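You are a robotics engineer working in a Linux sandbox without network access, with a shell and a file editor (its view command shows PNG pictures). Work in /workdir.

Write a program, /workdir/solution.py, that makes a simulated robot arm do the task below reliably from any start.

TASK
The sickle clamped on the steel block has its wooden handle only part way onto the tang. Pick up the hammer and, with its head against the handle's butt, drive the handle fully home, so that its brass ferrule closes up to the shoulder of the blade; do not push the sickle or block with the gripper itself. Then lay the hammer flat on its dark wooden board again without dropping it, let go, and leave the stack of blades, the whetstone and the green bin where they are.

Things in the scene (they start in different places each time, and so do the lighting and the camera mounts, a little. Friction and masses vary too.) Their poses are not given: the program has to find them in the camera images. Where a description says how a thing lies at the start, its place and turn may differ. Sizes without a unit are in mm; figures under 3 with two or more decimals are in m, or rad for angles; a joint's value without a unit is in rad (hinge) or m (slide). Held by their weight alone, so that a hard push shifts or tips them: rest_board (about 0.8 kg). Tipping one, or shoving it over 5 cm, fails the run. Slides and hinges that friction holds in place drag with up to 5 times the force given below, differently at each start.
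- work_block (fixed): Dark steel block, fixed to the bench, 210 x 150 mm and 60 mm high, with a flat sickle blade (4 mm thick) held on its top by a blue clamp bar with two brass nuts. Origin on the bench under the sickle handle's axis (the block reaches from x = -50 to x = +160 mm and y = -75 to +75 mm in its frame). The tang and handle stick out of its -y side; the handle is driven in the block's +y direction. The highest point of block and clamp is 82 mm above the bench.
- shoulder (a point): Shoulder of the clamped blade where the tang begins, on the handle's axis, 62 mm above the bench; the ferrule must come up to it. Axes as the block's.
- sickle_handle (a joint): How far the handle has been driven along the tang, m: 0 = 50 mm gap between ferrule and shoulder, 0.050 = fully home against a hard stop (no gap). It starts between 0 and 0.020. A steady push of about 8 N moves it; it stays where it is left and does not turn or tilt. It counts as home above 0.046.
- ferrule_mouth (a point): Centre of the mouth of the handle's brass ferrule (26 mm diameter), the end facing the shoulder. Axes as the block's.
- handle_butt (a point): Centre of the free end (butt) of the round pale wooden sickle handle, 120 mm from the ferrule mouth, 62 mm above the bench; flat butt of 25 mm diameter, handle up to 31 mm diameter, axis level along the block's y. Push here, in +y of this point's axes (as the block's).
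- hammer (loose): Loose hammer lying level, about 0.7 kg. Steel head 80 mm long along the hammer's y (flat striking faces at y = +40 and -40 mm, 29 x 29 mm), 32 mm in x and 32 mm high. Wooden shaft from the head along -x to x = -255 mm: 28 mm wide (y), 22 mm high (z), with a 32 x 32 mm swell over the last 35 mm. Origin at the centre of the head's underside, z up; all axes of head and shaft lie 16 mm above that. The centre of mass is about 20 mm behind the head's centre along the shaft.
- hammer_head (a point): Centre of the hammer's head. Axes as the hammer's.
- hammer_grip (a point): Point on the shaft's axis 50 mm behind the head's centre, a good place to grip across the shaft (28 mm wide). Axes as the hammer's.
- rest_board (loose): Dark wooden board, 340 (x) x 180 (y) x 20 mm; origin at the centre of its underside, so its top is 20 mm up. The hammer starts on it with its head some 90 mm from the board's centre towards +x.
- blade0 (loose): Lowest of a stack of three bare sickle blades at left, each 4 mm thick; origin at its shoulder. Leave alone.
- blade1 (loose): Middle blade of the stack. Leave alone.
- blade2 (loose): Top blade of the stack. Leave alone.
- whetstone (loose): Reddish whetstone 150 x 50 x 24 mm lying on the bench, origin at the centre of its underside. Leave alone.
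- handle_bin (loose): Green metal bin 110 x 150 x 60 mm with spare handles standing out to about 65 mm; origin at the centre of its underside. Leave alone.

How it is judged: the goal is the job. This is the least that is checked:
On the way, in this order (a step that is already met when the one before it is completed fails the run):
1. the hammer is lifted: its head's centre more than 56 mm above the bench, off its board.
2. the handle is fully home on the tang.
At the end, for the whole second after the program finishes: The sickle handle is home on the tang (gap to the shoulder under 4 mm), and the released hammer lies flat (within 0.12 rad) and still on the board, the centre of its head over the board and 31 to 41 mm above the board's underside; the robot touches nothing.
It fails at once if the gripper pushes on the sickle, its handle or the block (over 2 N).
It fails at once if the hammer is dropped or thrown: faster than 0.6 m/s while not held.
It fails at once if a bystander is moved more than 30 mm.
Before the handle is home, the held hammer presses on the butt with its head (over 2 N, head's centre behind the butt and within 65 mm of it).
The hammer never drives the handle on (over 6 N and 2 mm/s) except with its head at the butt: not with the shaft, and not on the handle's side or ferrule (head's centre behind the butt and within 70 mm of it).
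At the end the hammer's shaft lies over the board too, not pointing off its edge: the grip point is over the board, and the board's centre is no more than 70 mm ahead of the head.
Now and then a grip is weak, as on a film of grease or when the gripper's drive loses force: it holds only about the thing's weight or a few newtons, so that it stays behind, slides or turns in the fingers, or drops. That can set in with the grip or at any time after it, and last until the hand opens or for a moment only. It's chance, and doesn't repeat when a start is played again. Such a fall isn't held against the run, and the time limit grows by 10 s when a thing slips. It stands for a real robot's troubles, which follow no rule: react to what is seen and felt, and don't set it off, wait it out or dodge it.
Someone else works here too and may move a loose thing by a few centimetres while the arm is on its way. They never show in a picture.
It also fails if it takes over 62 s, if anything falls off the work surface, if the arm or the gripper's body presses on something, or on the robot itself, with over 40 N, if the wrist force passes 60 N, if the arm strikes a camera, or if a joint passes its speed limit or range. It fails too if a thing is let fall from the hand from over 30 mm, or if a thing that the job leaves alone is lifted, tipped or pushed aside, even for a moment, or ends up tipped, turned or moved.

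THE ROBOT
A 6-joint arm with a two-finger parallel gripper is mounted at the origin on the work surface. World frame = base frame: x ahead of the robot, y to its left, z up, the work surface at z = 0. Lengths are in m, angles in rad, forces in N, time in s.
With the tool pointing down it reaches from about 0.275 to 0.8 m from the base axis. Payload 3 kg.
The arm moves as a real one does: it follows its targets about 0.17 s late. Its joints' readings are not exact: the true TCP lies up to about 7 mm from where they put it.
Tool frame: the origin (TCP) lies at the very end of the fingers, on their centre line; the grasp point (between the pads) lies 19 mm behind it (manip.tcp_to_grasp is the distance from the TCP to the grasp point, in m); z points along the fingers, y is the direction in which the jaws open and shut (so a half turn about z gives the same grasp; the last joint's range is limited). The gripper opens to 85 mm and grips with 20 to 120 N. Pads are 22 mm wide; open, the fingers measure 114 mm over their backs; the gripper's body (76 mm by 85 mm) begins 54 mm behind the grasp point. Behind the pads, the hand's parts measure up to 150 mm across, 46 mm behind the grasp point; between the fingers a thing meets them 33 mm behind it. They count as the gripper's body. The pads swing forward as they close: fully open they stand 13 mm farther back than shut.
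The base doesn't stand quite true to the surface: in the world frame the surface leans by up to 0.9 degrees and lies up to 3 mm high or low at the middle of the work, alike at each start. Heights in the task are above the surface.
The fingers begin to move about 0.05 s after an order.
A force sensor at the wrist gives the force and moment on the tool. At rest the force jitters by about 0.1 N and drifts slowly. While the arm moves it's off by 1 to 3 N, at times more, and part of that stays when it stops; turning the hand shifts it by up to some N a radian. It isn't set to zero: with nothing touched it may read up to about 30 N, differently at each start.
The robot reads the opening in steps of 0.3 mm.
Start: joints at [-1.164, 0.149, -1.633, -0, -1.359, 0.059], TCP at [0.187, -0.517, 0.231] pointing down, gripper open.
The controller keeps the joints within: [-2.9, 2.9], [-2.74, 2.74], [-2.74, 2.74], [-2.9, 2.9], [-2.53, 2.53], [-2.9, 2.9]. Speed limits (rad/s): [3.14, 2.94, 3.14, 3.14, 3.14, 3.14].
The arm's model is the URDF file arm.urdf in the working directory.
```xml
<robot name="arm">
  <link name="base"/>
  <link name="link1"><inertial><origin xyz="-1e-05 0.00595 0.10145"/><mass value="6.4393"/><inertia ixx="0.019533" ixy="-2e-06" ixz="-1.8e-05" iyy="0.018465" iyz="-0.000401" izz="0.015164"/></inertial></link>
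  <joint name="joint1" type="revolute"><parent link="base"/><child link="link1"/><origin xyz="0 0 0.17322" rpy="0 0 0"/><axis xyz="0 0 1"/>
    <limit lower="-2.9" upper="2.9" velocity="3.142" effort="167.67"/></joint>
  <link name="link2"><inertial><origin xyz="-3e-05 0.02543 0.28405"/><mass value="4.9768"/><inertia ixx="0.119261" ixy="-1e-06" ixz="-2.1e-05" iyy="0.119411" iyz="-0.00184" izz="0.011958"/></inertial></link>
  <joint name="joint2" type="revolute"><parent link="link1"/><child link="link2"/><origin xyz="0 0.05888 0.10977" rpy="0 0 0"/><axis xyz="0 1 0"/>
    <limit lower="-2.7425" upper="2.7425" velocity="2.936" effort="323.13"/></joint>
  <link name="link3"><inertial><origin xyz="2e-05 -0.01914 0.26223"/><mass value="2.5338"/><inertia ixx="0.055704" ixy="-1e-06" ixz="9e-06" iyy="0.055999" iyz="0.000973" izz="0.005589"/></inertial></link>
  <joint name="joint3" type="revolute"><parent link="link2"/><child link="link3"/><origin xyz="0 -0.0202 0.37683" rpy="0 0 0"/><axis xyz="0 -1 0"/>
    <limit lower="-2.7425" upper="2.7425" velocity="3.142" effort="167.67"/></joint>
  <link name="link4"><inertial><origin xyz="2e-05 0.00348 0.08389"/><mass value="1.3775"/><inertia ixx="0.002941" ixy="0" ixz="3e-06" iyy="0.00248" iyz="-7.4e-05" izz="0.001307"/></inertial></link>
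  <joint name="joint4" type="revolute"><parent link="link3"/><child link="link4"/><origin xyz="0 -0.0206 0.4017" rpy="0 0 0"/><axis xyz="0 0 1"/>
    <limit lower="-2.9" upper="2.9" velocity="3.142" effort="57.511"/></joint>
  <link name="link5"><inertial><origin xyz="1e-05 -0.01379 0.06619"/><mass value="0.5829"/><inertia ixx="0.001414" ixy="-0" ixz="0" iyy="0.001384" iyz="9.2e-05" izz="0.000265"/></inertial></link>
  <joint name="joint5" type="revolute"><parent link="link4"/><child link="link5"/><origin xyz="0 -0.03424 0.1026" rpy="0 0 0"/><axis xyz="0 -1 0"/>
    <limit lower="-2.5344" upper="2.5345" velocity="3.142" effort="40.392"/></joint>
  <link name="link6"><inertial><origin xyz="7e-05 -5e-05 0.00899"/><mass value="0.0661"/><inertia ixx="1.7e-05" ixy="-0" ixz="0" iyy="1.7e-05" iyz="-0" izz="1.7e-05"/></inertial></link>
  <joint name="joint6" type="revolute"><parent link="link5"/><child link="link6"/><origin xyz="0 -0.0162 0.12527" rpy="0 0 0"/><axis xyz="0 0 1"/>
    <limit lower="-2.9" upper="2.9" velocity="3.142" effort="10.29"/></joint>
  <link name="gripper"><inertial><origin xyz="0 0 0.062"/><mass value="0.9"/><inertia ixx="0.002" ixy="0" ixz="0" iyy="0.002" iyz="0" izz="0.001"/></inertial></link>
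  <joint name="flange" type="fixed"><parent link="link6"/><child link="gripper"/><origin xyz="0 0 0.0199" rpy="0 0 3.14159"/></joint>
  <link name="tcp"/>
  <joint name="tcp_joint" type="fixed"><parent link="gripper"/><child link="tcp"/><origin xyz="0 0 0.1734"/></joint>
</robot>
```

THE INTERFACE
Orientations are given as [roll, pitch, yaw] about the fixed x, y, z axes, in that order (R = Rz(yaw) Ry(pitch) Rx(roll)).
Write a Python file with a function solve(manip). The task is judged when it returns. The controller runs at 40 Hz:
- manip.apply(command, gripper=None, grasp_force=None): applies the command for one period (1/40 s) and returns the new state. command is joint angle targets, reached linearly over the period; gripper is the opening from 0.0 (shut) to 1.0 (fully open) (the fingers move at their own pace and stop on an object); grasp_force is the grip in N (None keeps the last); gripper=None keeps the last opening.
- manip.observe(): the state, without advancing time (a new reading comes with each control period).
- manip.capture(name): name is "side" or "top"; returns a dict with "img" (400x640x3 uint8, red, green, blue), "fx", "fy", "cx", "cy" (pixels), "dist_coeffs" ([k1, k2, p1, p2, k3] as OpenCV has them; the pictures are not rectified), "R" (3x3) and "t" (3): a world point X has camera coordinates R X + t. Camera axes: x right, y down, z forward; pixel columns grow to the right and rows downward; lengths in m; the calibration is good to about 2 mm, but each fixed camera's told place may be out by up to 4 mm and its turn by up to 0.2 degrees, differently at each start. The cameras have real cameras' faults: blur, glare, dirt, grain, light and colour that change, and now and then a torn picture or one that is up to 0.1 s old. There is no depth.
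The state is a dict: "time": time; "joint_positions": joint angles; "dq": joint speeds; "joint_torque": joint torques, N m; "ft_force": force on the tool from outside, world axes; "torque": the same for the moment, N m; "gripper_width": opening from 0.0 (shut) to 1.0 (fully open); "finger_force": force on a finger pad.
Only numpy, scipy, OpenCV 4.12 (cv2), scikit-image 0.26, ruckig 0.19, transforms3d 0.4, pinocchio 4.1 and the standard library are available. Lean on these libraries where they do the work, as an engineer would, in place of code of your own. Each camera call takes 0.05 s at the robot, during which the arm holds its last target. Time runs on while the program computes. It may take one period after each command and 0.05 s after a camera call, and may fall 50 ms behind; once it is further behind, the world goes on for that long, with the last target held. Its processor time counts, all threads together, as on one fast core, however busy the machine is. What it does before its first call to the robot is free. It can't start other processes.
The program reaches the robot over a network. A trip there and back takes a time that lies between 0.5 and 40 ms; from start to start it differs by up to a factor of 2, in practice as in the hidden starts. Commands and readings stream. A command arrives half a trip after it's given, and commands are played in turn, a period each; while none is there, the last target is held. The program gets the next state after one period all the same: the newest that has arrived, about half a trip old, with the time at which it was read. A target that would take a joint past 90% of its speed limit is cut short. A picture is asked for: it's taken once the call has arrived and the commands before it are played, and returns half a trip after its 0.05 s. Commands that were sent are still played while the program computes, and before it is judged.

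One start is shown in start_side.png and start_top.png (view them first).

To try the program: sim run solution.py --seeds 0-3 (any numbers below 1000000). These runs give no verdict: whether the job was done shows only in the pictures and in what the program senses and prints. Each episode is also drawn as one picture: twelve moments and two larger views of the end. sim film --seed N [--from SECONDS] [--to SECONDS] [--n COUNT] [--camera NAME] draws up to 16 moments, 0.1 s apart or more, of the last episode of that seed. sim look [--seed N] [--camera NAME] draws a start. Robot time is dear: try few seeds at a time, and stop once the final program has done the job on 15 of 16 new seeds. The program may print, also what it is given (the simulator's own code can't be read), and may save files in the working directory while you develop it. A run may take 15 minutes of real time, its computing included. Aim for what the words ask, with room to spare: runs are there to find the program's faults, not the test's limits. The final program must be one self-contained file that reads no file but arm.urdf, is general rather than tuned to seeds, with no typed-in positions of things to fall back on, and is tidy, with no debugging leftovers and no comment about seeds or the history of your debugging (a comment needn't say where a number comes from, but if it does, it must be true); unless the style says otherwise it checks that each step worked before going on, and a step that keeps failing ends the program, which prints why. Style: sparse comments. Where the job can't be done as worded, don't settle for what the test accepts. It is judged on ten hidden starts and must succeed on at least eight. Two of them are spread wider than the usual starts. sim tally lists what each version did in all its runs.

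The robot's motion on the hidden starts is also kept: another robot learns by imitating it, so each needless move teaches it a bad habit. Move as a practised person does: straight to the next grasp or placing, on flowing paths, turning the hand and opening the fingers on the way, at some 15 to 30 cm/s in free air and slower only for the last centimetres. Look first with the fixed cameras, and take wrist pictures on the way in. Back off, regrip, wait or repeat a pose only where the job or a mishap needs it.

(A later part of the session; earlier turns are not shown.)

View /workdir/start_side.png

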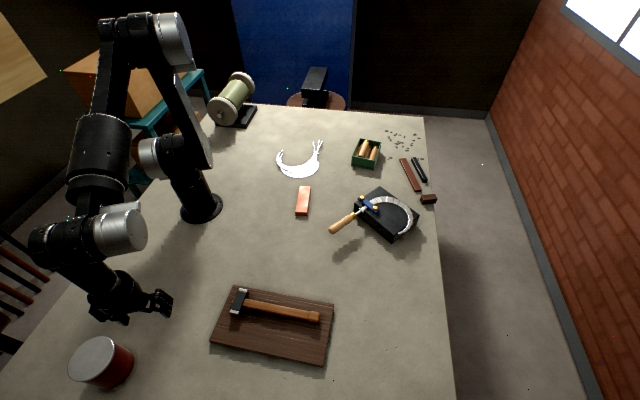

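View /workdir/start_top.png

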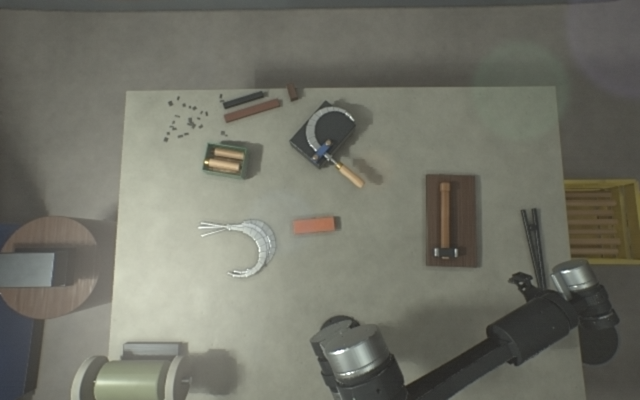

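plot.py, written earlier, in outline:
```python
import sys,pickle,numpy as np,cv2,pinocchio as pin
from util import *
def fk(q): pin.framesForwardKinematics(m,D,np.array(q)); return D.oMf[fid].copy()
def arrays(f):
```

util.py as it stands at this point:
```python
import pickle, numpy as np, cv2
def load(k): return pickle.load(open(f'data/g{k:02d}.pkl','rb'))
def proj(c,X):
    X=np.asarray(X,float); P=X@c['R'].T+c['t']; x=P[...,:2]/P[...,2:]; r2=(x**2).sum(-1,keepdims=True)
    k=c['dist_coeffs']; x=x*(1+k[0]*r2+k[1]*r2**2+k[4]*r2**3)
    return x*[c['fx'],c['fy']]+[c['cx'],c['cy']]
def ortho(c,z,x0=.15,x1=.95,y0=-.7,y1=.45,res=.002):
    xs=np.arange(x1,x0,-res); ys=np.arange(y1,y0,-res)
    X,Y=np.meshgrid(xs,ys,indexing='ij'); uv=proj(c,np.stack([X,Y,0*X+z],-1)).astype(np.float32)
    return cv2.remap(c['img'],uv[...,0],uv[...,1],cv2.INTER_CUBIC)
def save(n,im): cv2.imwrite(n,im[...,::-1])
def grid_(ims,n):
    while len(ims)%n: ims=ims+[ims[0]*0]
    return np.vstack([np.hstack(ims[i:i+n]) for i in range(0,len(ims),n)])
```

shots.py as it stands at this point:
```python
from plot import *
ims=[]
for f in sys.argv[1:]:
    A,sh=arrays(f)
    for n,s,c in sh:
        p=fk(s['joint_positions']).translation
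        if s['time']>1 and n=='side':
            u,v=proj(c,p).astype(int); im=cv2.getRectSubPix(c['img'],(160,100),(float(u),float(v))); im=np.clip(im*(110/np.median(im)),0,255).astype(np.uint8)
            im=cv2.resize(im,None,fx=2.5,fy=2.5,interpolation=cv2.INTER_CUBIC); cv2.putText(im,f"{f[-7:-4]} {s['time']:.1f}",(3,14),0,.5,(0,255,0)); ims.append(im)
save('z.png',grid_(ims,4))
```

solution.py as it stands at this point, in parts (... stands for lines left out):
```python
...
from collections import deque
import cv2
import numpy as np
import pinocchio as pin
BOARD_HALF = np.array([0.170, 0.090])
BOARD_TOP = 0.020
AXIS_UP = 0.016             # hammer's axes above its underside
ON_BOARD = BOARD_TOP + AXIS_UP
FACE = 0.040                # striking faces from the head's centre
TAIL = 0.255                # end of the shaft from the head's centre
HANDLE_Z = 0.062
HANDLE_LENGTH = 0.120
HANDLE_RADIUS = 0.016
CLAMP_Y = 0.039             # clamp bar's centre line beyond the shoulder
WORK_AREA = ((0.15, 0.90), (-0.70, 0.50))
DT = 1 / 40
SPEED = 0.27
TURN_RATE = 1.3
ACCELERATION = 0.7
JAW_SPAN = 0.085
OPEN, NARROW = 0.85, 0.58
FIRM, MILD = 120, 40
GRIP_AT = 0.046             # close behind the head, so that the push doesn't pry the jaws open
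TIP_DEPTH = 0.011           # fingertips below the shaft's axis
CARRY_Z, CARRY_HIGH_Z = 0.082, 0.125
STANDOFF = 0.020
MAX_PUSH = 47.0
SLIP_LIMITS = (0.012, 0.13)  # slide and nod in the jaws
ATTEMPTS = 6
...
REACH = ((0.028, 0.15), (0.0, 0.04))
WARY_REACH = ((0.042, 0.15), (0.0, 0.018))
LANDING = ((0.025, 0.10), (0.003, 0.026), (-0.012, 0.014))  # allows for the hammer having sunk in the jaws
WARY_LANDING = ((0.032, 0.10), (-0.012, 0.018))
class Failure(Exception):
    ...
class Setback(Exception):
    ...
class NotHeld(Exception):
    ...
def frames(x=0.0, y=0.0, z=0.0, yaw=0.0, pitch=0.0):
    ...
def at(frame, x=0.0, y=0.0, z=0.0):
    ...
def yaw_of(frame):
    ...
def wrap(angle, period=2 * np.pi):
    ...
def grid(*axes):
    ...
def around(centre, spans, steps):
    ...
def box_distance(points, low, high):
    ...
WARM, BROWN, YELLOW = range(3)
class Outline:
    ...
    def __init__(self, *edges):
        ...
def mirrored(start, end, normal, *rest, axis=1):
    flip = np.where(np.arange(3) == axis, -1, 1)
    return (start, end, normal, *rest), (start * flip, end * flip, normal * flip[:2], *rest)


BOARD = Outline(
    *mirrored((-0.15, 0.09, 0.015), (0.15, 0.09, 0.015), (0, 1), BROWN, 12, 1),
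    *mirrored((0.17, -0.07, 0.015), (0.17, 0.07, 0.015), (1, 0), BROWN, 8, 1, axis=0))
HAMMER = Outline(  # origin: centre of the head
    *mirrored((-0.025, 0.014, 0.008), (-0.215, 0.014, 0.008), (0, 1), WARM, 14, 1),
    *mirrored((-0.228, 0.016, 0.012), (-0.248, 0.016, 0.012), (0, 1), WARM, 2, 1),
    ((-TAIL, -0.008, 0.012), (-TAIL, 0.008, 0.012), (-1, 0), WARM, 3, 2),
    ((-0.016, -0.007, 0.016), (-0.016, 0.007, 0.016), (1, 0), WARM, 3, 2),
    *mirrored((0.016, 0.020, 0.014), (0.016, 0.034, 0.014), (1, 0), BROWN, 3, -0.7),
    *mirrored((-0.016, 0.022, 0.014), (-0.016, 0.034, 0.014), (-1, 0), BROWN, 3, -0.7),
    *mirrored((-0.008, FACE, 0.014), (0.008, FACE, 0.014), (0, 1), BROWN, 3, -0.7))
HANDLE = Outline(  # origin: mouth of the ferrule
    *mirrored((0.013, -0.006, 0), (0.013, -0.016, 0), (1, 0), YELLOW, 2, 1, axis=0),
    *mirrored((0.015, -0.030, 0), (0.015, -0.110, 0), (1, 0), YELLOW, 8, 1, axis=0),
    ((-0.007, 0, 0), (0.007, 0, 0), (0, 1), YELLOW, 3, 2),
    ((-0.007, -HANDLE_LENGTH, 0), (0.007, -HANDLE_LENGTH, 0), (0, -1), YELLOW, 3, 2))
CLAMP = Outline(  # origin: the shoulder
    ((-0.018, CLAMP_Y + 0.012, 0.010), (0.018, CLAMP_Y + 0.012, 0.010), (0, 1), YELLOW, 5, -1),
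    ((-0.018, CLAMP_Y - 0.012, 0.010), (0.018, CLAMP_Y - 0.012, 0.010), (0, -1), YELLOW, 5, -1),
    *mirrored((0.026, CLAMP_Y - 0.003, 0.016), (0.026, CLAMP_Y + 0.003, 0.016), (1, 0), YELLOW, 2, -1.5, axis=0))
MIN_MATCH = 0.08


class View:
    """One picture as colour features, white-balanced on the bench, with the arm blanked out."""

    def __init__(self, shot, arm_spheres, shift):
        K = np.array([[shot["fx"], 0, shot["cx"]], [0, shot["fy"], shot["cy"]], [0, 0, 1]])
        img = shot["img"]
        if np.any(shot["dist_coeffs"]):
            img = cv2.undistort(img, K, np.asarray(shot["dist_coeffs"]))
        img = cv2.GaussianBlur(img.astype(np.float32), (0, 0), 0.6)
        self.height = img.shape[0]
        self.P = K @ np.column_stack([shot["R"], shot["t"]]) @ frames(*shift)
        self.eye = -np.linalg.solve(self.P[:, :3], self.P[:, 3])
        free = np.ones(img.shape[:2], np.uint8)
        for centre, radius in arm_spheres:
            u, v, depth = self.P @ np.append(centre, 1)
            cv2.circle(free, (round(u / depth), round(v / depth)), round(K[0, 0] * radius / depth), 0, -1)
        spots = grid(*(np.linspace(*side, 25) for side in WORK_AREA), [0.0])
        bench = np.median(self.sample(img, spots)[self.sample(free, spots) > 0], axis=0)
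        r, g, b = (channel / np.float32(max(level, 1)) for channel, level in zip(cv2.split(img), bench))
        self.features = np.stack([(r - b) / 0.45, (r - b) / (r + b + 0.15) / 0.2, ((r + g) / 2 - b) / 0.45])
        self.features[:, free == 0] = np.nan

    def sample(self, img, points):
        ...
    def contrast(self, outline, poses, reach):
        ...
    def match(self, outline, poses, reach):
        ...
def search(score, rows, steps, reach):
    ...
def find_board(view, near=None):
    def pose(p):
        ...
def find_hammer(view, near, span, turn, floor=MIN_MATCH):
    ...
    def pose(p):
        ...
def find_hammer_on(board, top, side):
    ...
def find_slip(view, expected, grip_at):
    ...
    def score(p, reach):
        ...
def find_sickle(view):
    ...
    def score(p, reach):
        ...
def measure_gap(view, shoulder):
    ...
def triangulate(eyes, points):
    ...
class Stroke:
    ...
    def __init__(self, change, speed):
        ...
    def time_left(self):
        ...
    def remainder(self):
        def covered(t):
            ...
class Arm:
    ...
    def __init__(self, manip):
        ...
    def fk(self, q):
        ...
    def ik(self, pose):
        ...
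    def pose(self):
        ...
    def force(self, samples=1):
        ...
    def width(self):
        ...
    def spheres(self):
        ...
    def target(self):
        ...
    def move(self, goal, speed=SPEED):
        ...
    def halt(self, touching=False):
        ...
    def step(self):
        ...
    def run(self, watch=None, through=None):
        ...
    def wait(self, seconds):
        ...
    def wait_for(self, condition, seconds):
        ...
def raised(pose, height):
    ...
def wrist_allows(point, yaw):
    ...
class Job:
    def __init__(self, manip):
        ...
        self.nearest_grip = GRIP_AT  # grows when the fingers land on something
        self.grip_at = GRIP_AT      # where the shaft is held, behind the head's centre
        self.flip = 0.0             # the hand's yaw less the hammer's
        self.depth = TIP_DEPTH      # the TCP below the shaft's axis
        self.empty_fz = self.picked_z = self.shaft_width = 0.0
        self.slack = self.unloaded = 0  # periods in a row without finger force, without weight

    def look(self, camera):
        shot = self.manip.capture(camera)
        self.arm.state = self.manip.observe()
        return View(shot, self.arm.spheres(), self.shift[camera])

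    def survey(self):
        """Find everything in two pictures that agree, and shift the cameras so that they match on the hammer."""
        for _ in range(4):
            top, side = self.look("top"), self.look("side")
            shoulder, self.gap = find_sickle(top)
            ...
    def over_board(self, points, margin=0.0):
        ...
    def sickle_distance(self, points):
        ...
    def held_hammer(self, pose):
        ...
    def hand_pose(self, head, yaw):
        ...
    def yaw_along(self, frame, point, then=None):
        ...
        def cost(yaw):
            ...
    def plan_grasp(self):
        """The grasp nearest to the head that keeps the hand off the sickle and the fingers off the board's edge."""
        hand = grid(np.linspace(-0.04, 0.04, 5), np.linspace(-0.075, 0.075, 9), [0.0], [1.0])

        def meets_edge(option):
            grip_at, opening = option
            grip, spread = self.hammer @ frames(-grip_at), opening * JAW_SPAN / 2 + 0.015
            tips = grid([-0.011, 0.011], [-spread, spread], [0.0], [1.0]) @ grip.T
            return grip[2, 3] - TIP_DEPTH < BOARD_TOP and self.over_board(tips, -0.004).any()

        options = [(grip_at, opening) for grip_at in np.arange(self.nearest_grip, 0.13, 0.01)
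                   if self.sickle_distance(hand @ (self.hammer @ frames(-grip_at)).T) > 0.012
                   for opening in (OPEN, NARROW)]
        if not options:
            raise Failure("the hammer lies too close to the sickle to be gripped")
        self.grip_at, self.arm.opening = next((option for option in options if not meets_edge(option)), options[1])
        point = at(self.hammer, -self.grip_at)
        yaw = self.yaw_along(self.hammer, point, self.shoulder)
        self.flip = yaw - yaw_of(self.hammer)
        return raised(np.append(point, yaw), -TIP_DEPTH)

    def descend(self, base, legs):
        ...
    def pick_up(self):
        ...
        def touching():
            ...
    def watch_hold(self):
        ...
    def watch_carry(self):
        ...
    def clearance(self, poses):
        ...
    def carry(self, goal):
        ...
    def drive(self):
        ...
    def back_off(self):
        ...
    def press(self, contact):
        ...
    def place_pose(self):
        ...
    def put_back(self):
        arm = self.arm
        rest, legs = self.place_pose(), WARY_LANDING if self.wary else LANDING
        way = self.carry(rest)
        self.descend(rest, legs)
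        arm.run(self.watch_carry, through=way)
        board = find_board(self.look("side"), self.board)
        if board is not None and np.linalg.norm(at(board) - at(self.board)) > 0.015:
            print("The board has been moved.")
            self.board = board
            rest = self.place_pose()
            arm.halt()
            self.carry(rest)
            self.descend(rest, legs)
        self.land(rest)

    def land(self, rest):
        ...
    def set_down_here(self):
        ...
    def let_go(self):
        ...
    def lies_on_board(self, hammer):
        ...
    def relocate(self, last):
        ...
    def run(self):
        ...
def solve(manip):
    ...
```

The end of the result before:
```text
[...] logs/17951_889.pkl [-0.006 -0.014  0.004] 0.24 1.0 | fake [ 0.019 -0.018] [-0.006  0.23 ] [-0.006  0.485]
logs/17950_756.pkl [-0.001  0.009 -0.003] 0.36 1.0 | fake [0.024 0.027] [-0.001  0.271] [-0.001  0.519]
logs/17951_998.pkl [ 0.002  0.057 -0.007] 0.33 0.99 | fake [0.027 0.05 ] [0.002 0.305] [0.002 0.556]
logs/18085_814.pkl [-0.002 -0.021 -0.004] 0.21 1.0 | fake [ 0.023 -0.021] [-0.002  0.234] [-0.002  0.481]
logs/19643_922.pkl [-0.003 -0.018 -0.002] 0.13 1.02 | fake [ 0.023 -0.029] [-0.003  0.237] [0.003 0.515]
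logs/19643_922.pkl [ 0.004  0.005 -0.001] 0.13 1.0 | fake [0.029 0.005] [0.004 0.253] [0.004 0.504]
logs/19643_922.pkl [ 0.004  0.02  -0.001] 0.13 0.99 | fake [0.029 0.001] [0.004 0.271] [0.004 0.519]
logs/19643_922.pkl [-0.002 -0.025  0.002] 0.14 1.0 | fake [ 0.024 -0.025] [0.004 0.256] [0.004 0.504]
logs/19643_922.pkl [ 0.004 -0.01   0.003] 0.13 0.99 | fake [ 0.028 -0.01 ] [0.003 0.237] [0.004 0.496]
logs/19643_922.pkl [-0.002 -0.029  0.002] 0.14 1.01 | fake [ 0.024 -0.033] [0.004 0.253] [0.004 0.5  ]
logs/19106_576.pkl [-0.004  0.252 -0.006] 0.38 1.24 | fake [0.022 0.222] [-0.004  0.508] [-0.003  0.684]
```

```bash
cd /workdir; cat > ts4.py <<'E'
from plot import *
import solution as S, glob
np.set_printoptions(precision=1,suppress=True,linewidth=200)
class M:
    def __init__(s,sh): s.sh=sh
    def observe(s): return s.sh[0][1]
    def capture(s,n): return [c for m,_,c in s.sh if m==n][0]
m0=S.View.match; tot=lambda s,*a: s.contrast(*a)[0]
R=[]
for f in sorted(glob.glob('logs/1[89]*')):
    S.View.match=m0; A,sh=arrays(f); j=S.Job(M(sh)); j.survey(); sides=[x for x in sh if x[0]=='side']; o=[]
    for fn in (m0,tot):
        S.View.match=fn
        j.arm.state=sides[1][1]; v=S.View(sides[1][2],j.arm.spheres(),j.shift['side']); h=S.find_hammer(v,j.hammer,.07,.4)
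        o.append(max(np.linalg.norm(S.at(h,x)-S.at(j.hammer,x)) for x in (0,-.12))*1e3)
        e=[]
        for x in sides[3:]:
            j.arm.state=x[1]; b=S.find_board(S.View(x[2],j.arm.spheres(),j.shift['side']),j.board); e.append(np.linalg.norm(S.at(b)-S.at(j.board))*1e3)
        o.append(max(e))
    R.append(o)
R=np.array(R); print(len(R)); print(np.sort(R,0)[-6:]); print(R.mean(0))
E
python ts4.py
```

```text
35
[[2.4 5.  2.9 6. ]
 [2.8 6.1 2.9 6.1]
 [2.9 6.2 3.1 6.2]
 [3.  6.7 3.5 6.2]
 [3.2 6.7 4.1 7.6]
 [4.  8.3 4.1 8.3]]
[1.4 3.1 1.5 3.2]
```

```bash
cd /workdir; awk 'length>120' solution.py; sim run solution.py --seeds 102 | grep -v -e printed | sed 's/(forces.*limit)//'; sim run solution.py --seeds 200-215 | grep -v -e printed | sed 's/(forces.*limit)//'
```

```text
seed 102: ran (11.97 s, 0.07 s of it while the program computed)
  peaks : {'wrist_N': 38.34, 'joint_speed': 0.43}
    The handle is home and the hammer is back on its board.
seed 102 drawn, picture: /workdir/pics/film_75_102.png
1 run
seed 200: ran (11.67 s, 0.07 s of it while the program computed)
  peaks : {'wrist_N': 37.7, 'joint_speed': 0.33}
    The handle is home and the hammer is back on its board.
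seed 201: ran (11.59 s)
  peaks : {'wrist_N': 35.11, 'joint_speed': 0.46}
    The handle is home and the hammer is back on its board.
seed 202: ran (11.3 s, 0.06 s of it while the program computed)
  peaks : {'wrist_N': 37.55, 'joint_speed': 0.21}
    The handle is home and the hammer is back on its board.
seed 203: ran (11.76 s, 0.07 s of it while the program computed)
  peaks : {'wrist_N': 38.1, 'joint_speed': 0.21}
    The handle is home and the hammer is back on its board.
seed 204: ran (12.95 s, 0.06 s of it while the program computed)
  peaks : {'wrist_N': 37.42, 'joint_speed': 0.15}
    The handle is home and the hammer is back on its board.
seed 205: ran (12.15 s)
  peaks : {'wrist_N': 36.21, 'joint_speed': 0.16}
    The handle is home and the hammer is back on its board.
seed 206: ran (11.95 s, 0.06 s of it while the program computed)
  peaks : {'wrist_N': 35.75, 'joint_speed': 0.15}
    The handle is home and the hammer is back on its board.
seed 207: ran (12.02 s, 0.05 s of it while the program computed)
  peaks : {'wrist_N': 38.86, 'joint_speed': 0.29}
    The handle is home and the hammer is back on its board.
seed 208: ran (11.74 s)
  peaks : {'wrist_N': 32.74, 'joint_speed': 0.16}
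    The handle is home and the hammer is back on its board.
seed 209: ran (12.64 s)
  peaks : {'wrist_N': 33.82, 'joint_speed': 0.16}
    The handle is home and the hammer is back on its board.
seed 210: ran (12.19 s, 0.05 s of it while the program computed)
  peaks : {'wrist_N': 36.1, 'joint_speed': 0.21}
    The handle is home and the hammer is back on its board.
seed 211: ran (16.22 s, 0.05 s of it while the program computed)
  peaks : {'wrist_N': 35.76, 'joint_speed': 0.2}
    The handle is home and the hammer is back on its board.
seed 212: ran (13.04 s)
  peaks : {'wrist_N': 36.64, 'joint_speed': 0.21}
    The board has been moved.
    The handle is home and the hammer is back on its board.
seed 213: ran (12.86 s, 0.07 s of it while the program computed)
  peaks : {'wrist_N': 36.39, 'joint_speed': 0.24}
    The handle is home and the hammer is back on its board.
seed 214: ran (12.32 s, 0.08 s of it while the program computed)
  peaks : {'wrist_N': 35.75, 'joint_speed': 0.17}
    The handle is home and the hammer is back on its board.
seed 215: ran (12.69 s, 0.05 s of it while the program computed)
  peaks : {'wrist_N': 35.27, 'joint_speed': 0.29}
    The handle is home and the hammer is back on its board.
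seed 200 drawn, picture: /workdir/pics/film_91_200.png
seed 201 drawn, picture: /workdir/pics/film_91_201.png
seed 202 drawn, picture: /workdir/pics/film_91_202.png
seed 203 drawn, picture: /workdir/pics/film_91_203.png
seed 204 drawn, picture: /workdir/pics/film_91_204.png
seed 205 drawn, picture: /workdir/pics/film_91_205.png
seed 206 drawn, picture: /workdir/pics/film_91_206.png
seed 207 drawn, picture: /workdir/pics/film_91_207.png
seed 208 drawn, picture: /workdir/pics/film_91_208.png
seed 209 drawn, picture: /workdir/pics/film_91_209.png
seed 210 drawn, picture: /workdir/pics/film_91_210.png
seed 211 drawn, picture: /workdir/pics/film_91_211.png
seed 212 drawn, picture: /workdir/pics/film_91_212.png
seed 213 drawn, picture: /workdir/pics/film_91_213.png
seed 214 drawn, picture: /workdir/pics/film_91_214.png
seed 215 drawn, picture: /workdir/pics/film_91_215.png
16 run
```

```bash
cd /workdir; python - <<'E'
import cv2,numpy as np
from util import grid_
ims=[]
for k in range(200,216):
    im=cv2.imread(f'pics/film_91_{k}.png'); t=cv2.resize(im[800:960,190:390],None,fx=2,fy=2,interpolation=cv2.INTER_CUBIC); s=cv2.resize(im[930:1090,760:990],(400,278),interpolation=cv2.INTER_CUBIC)[20:240]
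    c=np.vstack([t[20:280],s]); cv2.putText(c,str(k),(3,16),0,.6,(0,255,0),2); ims.append(c)
cv2.imwrite('z.png',grid_(ims,4))
E
sim tally | tail -5
```

View /workdir/z.png

View /workdir/pics/film_91_211.png

View /workdir/pics/film_91_212.png

```text
version 25, dev_21.py: 1 runs, on seeds 21; peak wrist force 35 N, highest fall 0 mm, largest shift of a thing to be left alone 0 mm
version 26, dev_20.py: 1 runs, on seeds 20; peak wrist force 37 N, highest fall 0 mm, largest shift of a thing to be left alone 0 mm
version 27, solution.py: 8 runs, on seeds 100-107; peak wrist force 40 N, highest fall 0 mm, largest shift of a thing to be left alone 0 mm
version 28, dev.py: 1 runs, on seeds 102; peak wrist force 24 N, highest fall 0 mm, largest shift of a thing to be left alone 0 mm
version 29, solution.py as it stands: 17 runs, on seeds 102,200-215; peak wrist force 39 N, highest fall 0 mm, largest shift of a thing to be left alone 0 mm
```

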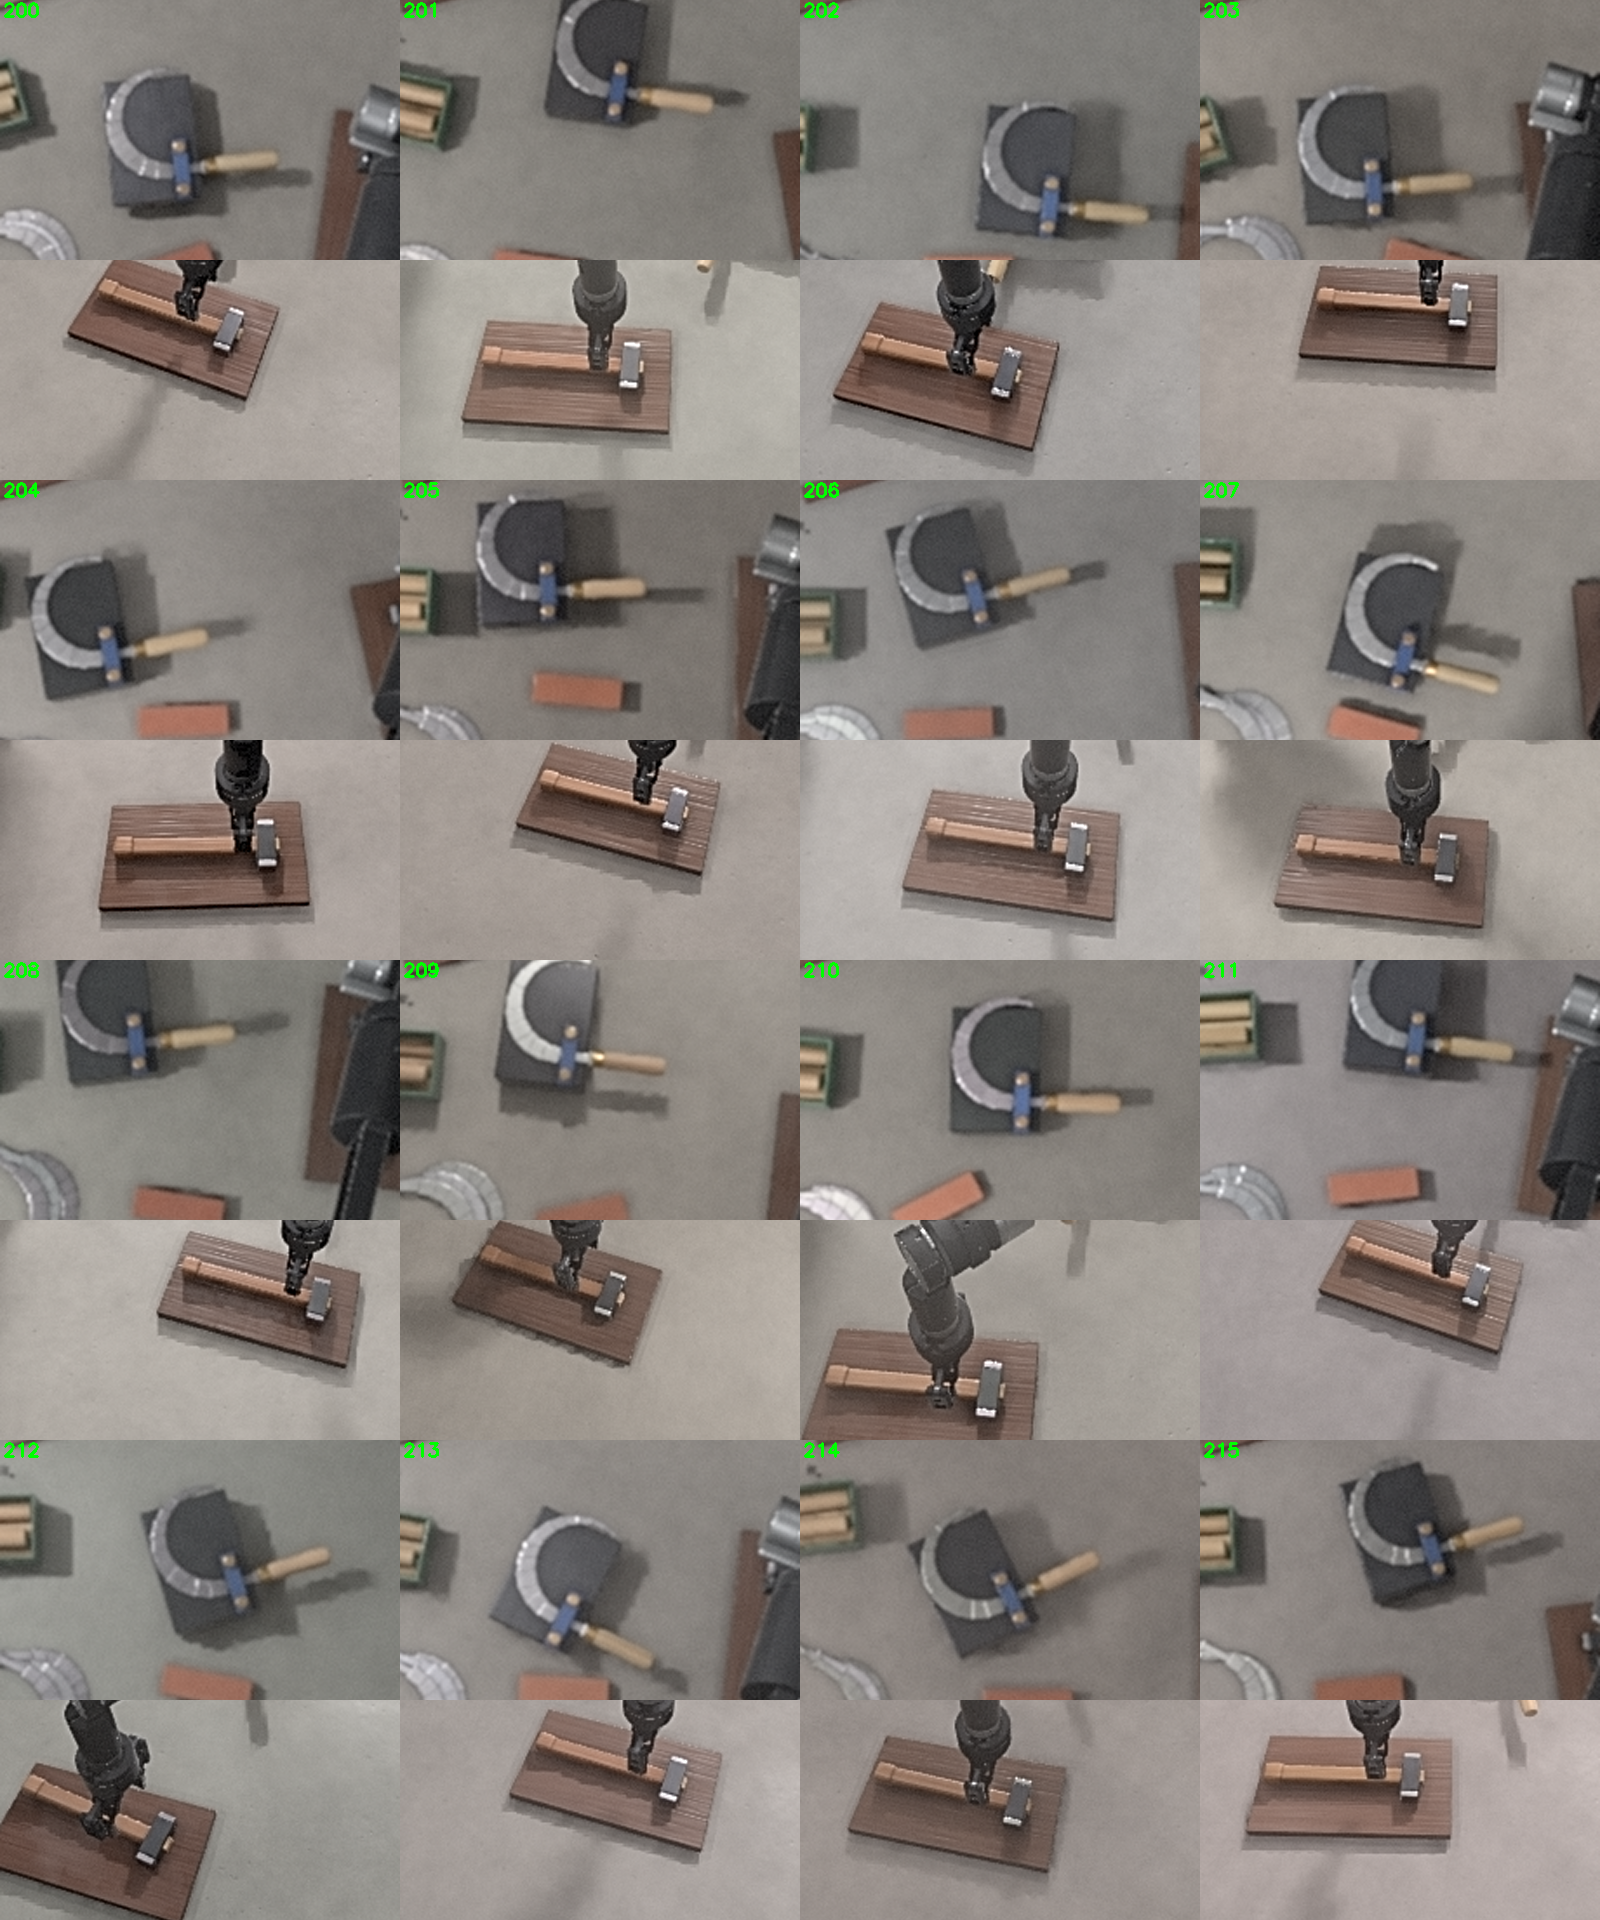

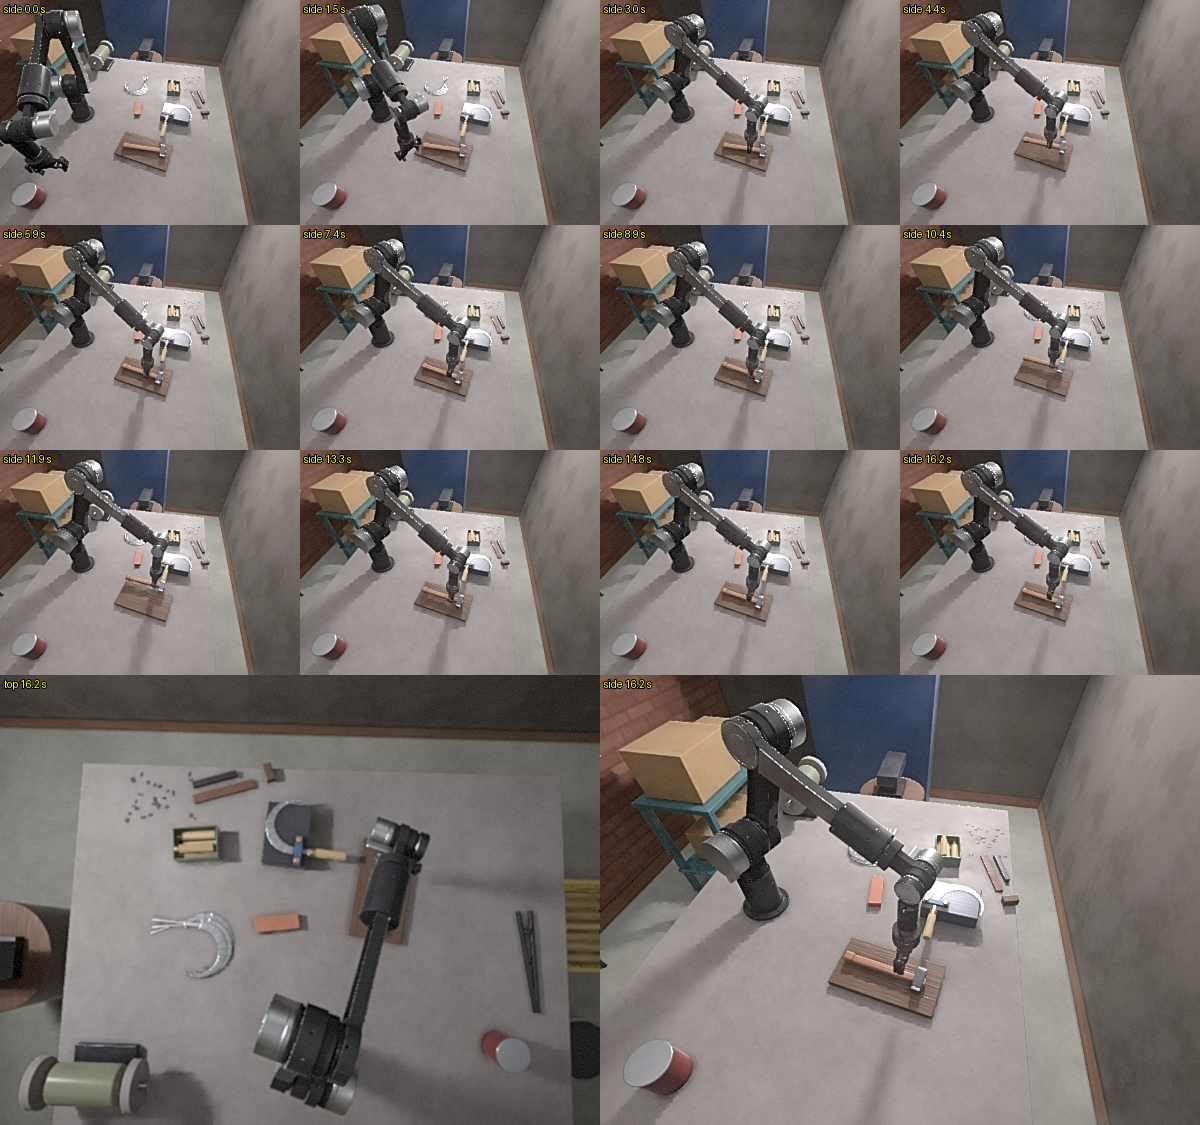

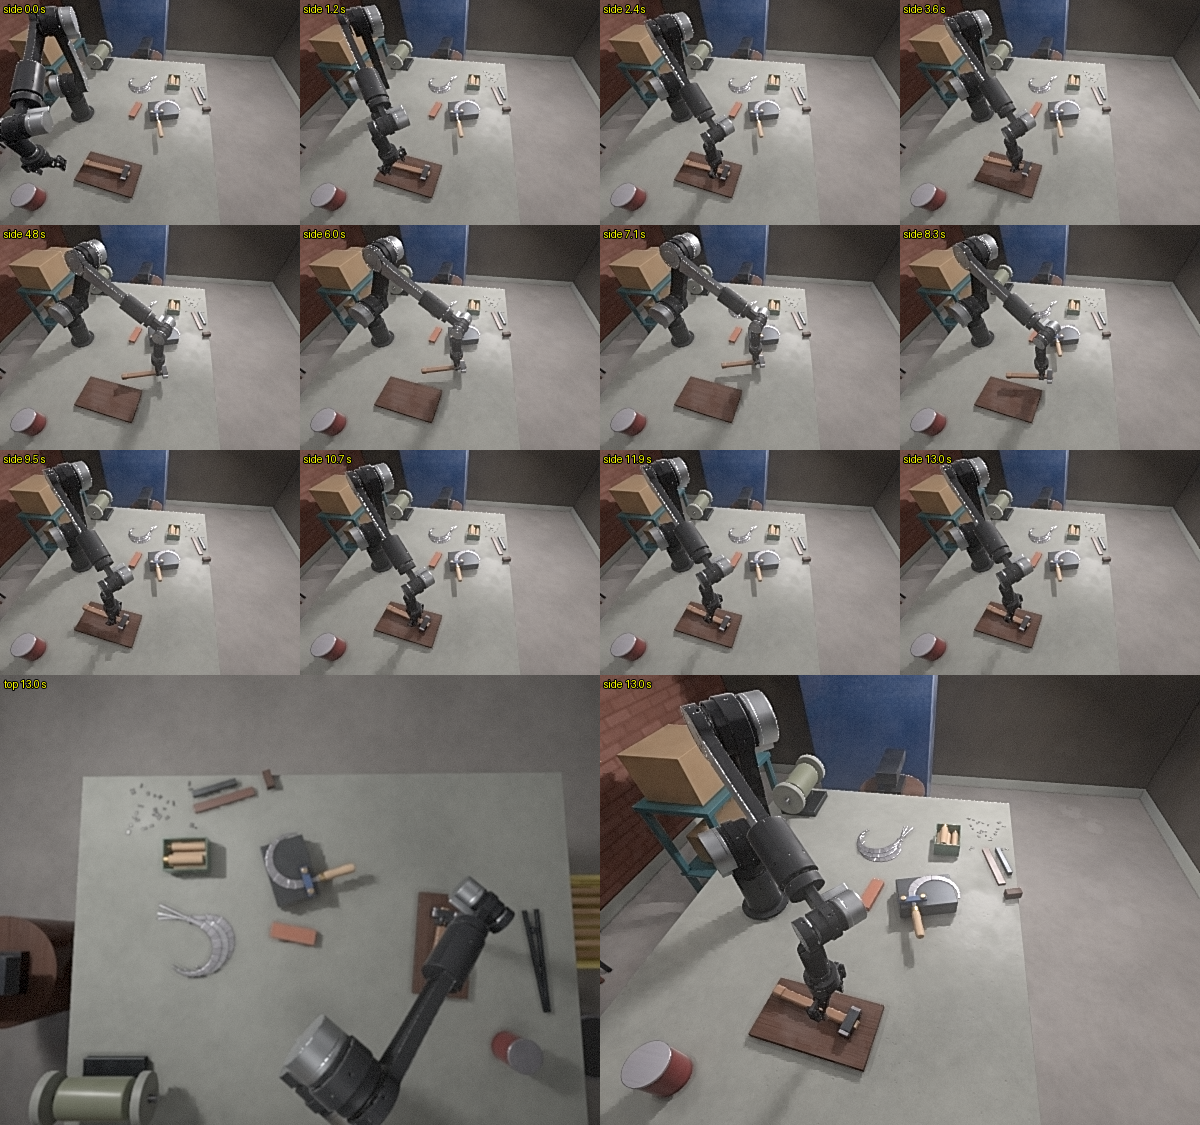

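```bash
cd /workdir; python - <<'E'
s=open('solution.py').read()
def rep(a,b):
    global s
    assert s.count(a)==1,a
    s=s.replace(a,b)
rep('''        hand = grid(np.linspace(-0.04, 0.04, 5), np.linspace(-0.075, 0.075, 9), [0.0], [1.0])
''','''        # From the board's height only the fingers reach down to the handle; from the bench the whole hand does.
        depth, span = (0.02, 0.06) if at(self.hammer)[2] > ON_BOARD - 0.003 else (0.04, 0.075)
        hand = grid(np.linspace(-depth, depth, 5), np.linspace(-span, span, 9), [0.0], [1.0])
''')
s=s.replace("depth, span = (0.02","half_x, half_y = (0.02").replace("np.linspace(-depth, depth, 5), np.linspace(-span, span, 9)","np.linspace(-half_x, half_x, 5), np.linspace(-half_y, half_y, 9)")
rep('''    def look(self, camera):
        shot = self.manip.capture(camera)
        self.arm.state = self.manip.observe()
        return View(shot, self.arm.spheres(), self.shift[camera])
''','''    def look(self, camera, blank_hammer=False):
        shot = self.manip.capture(camera)
        self.arm.state = self.manip.observe()
        spheres = self.arm.spheres()
        if blank_hammer:
            hammer = self.held_hammer(self.arm.pose())
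            spheres += [(at(hammer), 0.05)] + [(at(hammer, x), 0.028) for x in np.linspace(-TAIL, 0, 10)]
        return View(shot, spheres, self.shift[camera])
''')
rep('''find_board(self.look("side"), self.board)
        if board is not None and np.linalg.norm(at(board) - at(self.board)) > 0.015:''','''find_board(self.look("side", blank_hammer=True), self.board)
        if board is not None and np.linalg.norm(at(board) - at(self.board)) > 0.02:''')
rep("def __init__(self, shot, arm_spheres, shift):","def __init__(self, shot, spheres, shift):")
rep("in arm_spheres:","in spheres:")
rep("with the arm blanked out.","with the given spheres blanked out.")
open('solution.py','w').write(s)
E
cat solution.py devtail.txt > dev.py; cat >> dev.py <<'E'
_wrapf('find_board')
E
sim run dev.py --seeds 211-212 | grep -v -e printed -e find_sickle| sed 's/(forces.*limit)//' | tee o1; python shots.py $(grep -o 'logs/.*pkl' o1)
```

View /workdir/z.png

```text
seed 211: ran (11.57 s, 0.07 s of it while the program computed)
  peaks : {'wrist_N': 35.12, 'joint_speed': 0.16}
      0.0 find_board [ 0.5205 -0.22    0.      2.985 ]
      0.0 find_hammer_on [array([ 0.639 , -0.2171,  0.036 ,  0.0225]), array([ 0.6412, -0.2172,  0.036 ,  0.0163])]
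      0.0 grasp [ 0.5941 -0.218   0.025   0.0225] 0.046 0.85
      4.9 find_slip [0. 0.]
      8.1 find_board [ 0.5211 -0.2169  0.      2.9725]
      9.3 measure_gap 5.204170427930421e-18
      10.2 find_board [ 0.5216 -0.2184  0.      2.985 ]
    The handle is home and the hammer is back on its board.
    logs/19992_839.pkl
      drag 12.8
seed 212: ran (12.54 s)
  peaks : {'wrist_N': 36.64, 'joint_speed': 0.21}
      0.0 find_board [ 0.3555 -0.4015  0.      3.0325]
      0.0 find_hammer_on [array([ 0.4512, -0.3944,  0.036 , -0.0737]), array([ 0.458 , -0.3988,  0.036 , -0.0675])]
      0.0 grasp [ 0.4087 -0.3934  0.025  -0.0738] 0.046 0.85
      4.8 find_slip [0. 0.]
      9.0 find_board [ 0.3574 -0.3854  0.      2.92  ]
      10.3 measure_gap 0.0015000000000000065
      11.2 find_board [ 0.3539 -0.4024  0.      3.0325]
    The handle is home and the hammer is back on its board.
    logs/19991_285.pkl
      drag 12.6
seed 211 drawn, picture: /workdir/pics/film_93_211.png
seed 212 drawn, picture: /workdir/pics/film_93_212.png
2 run
```

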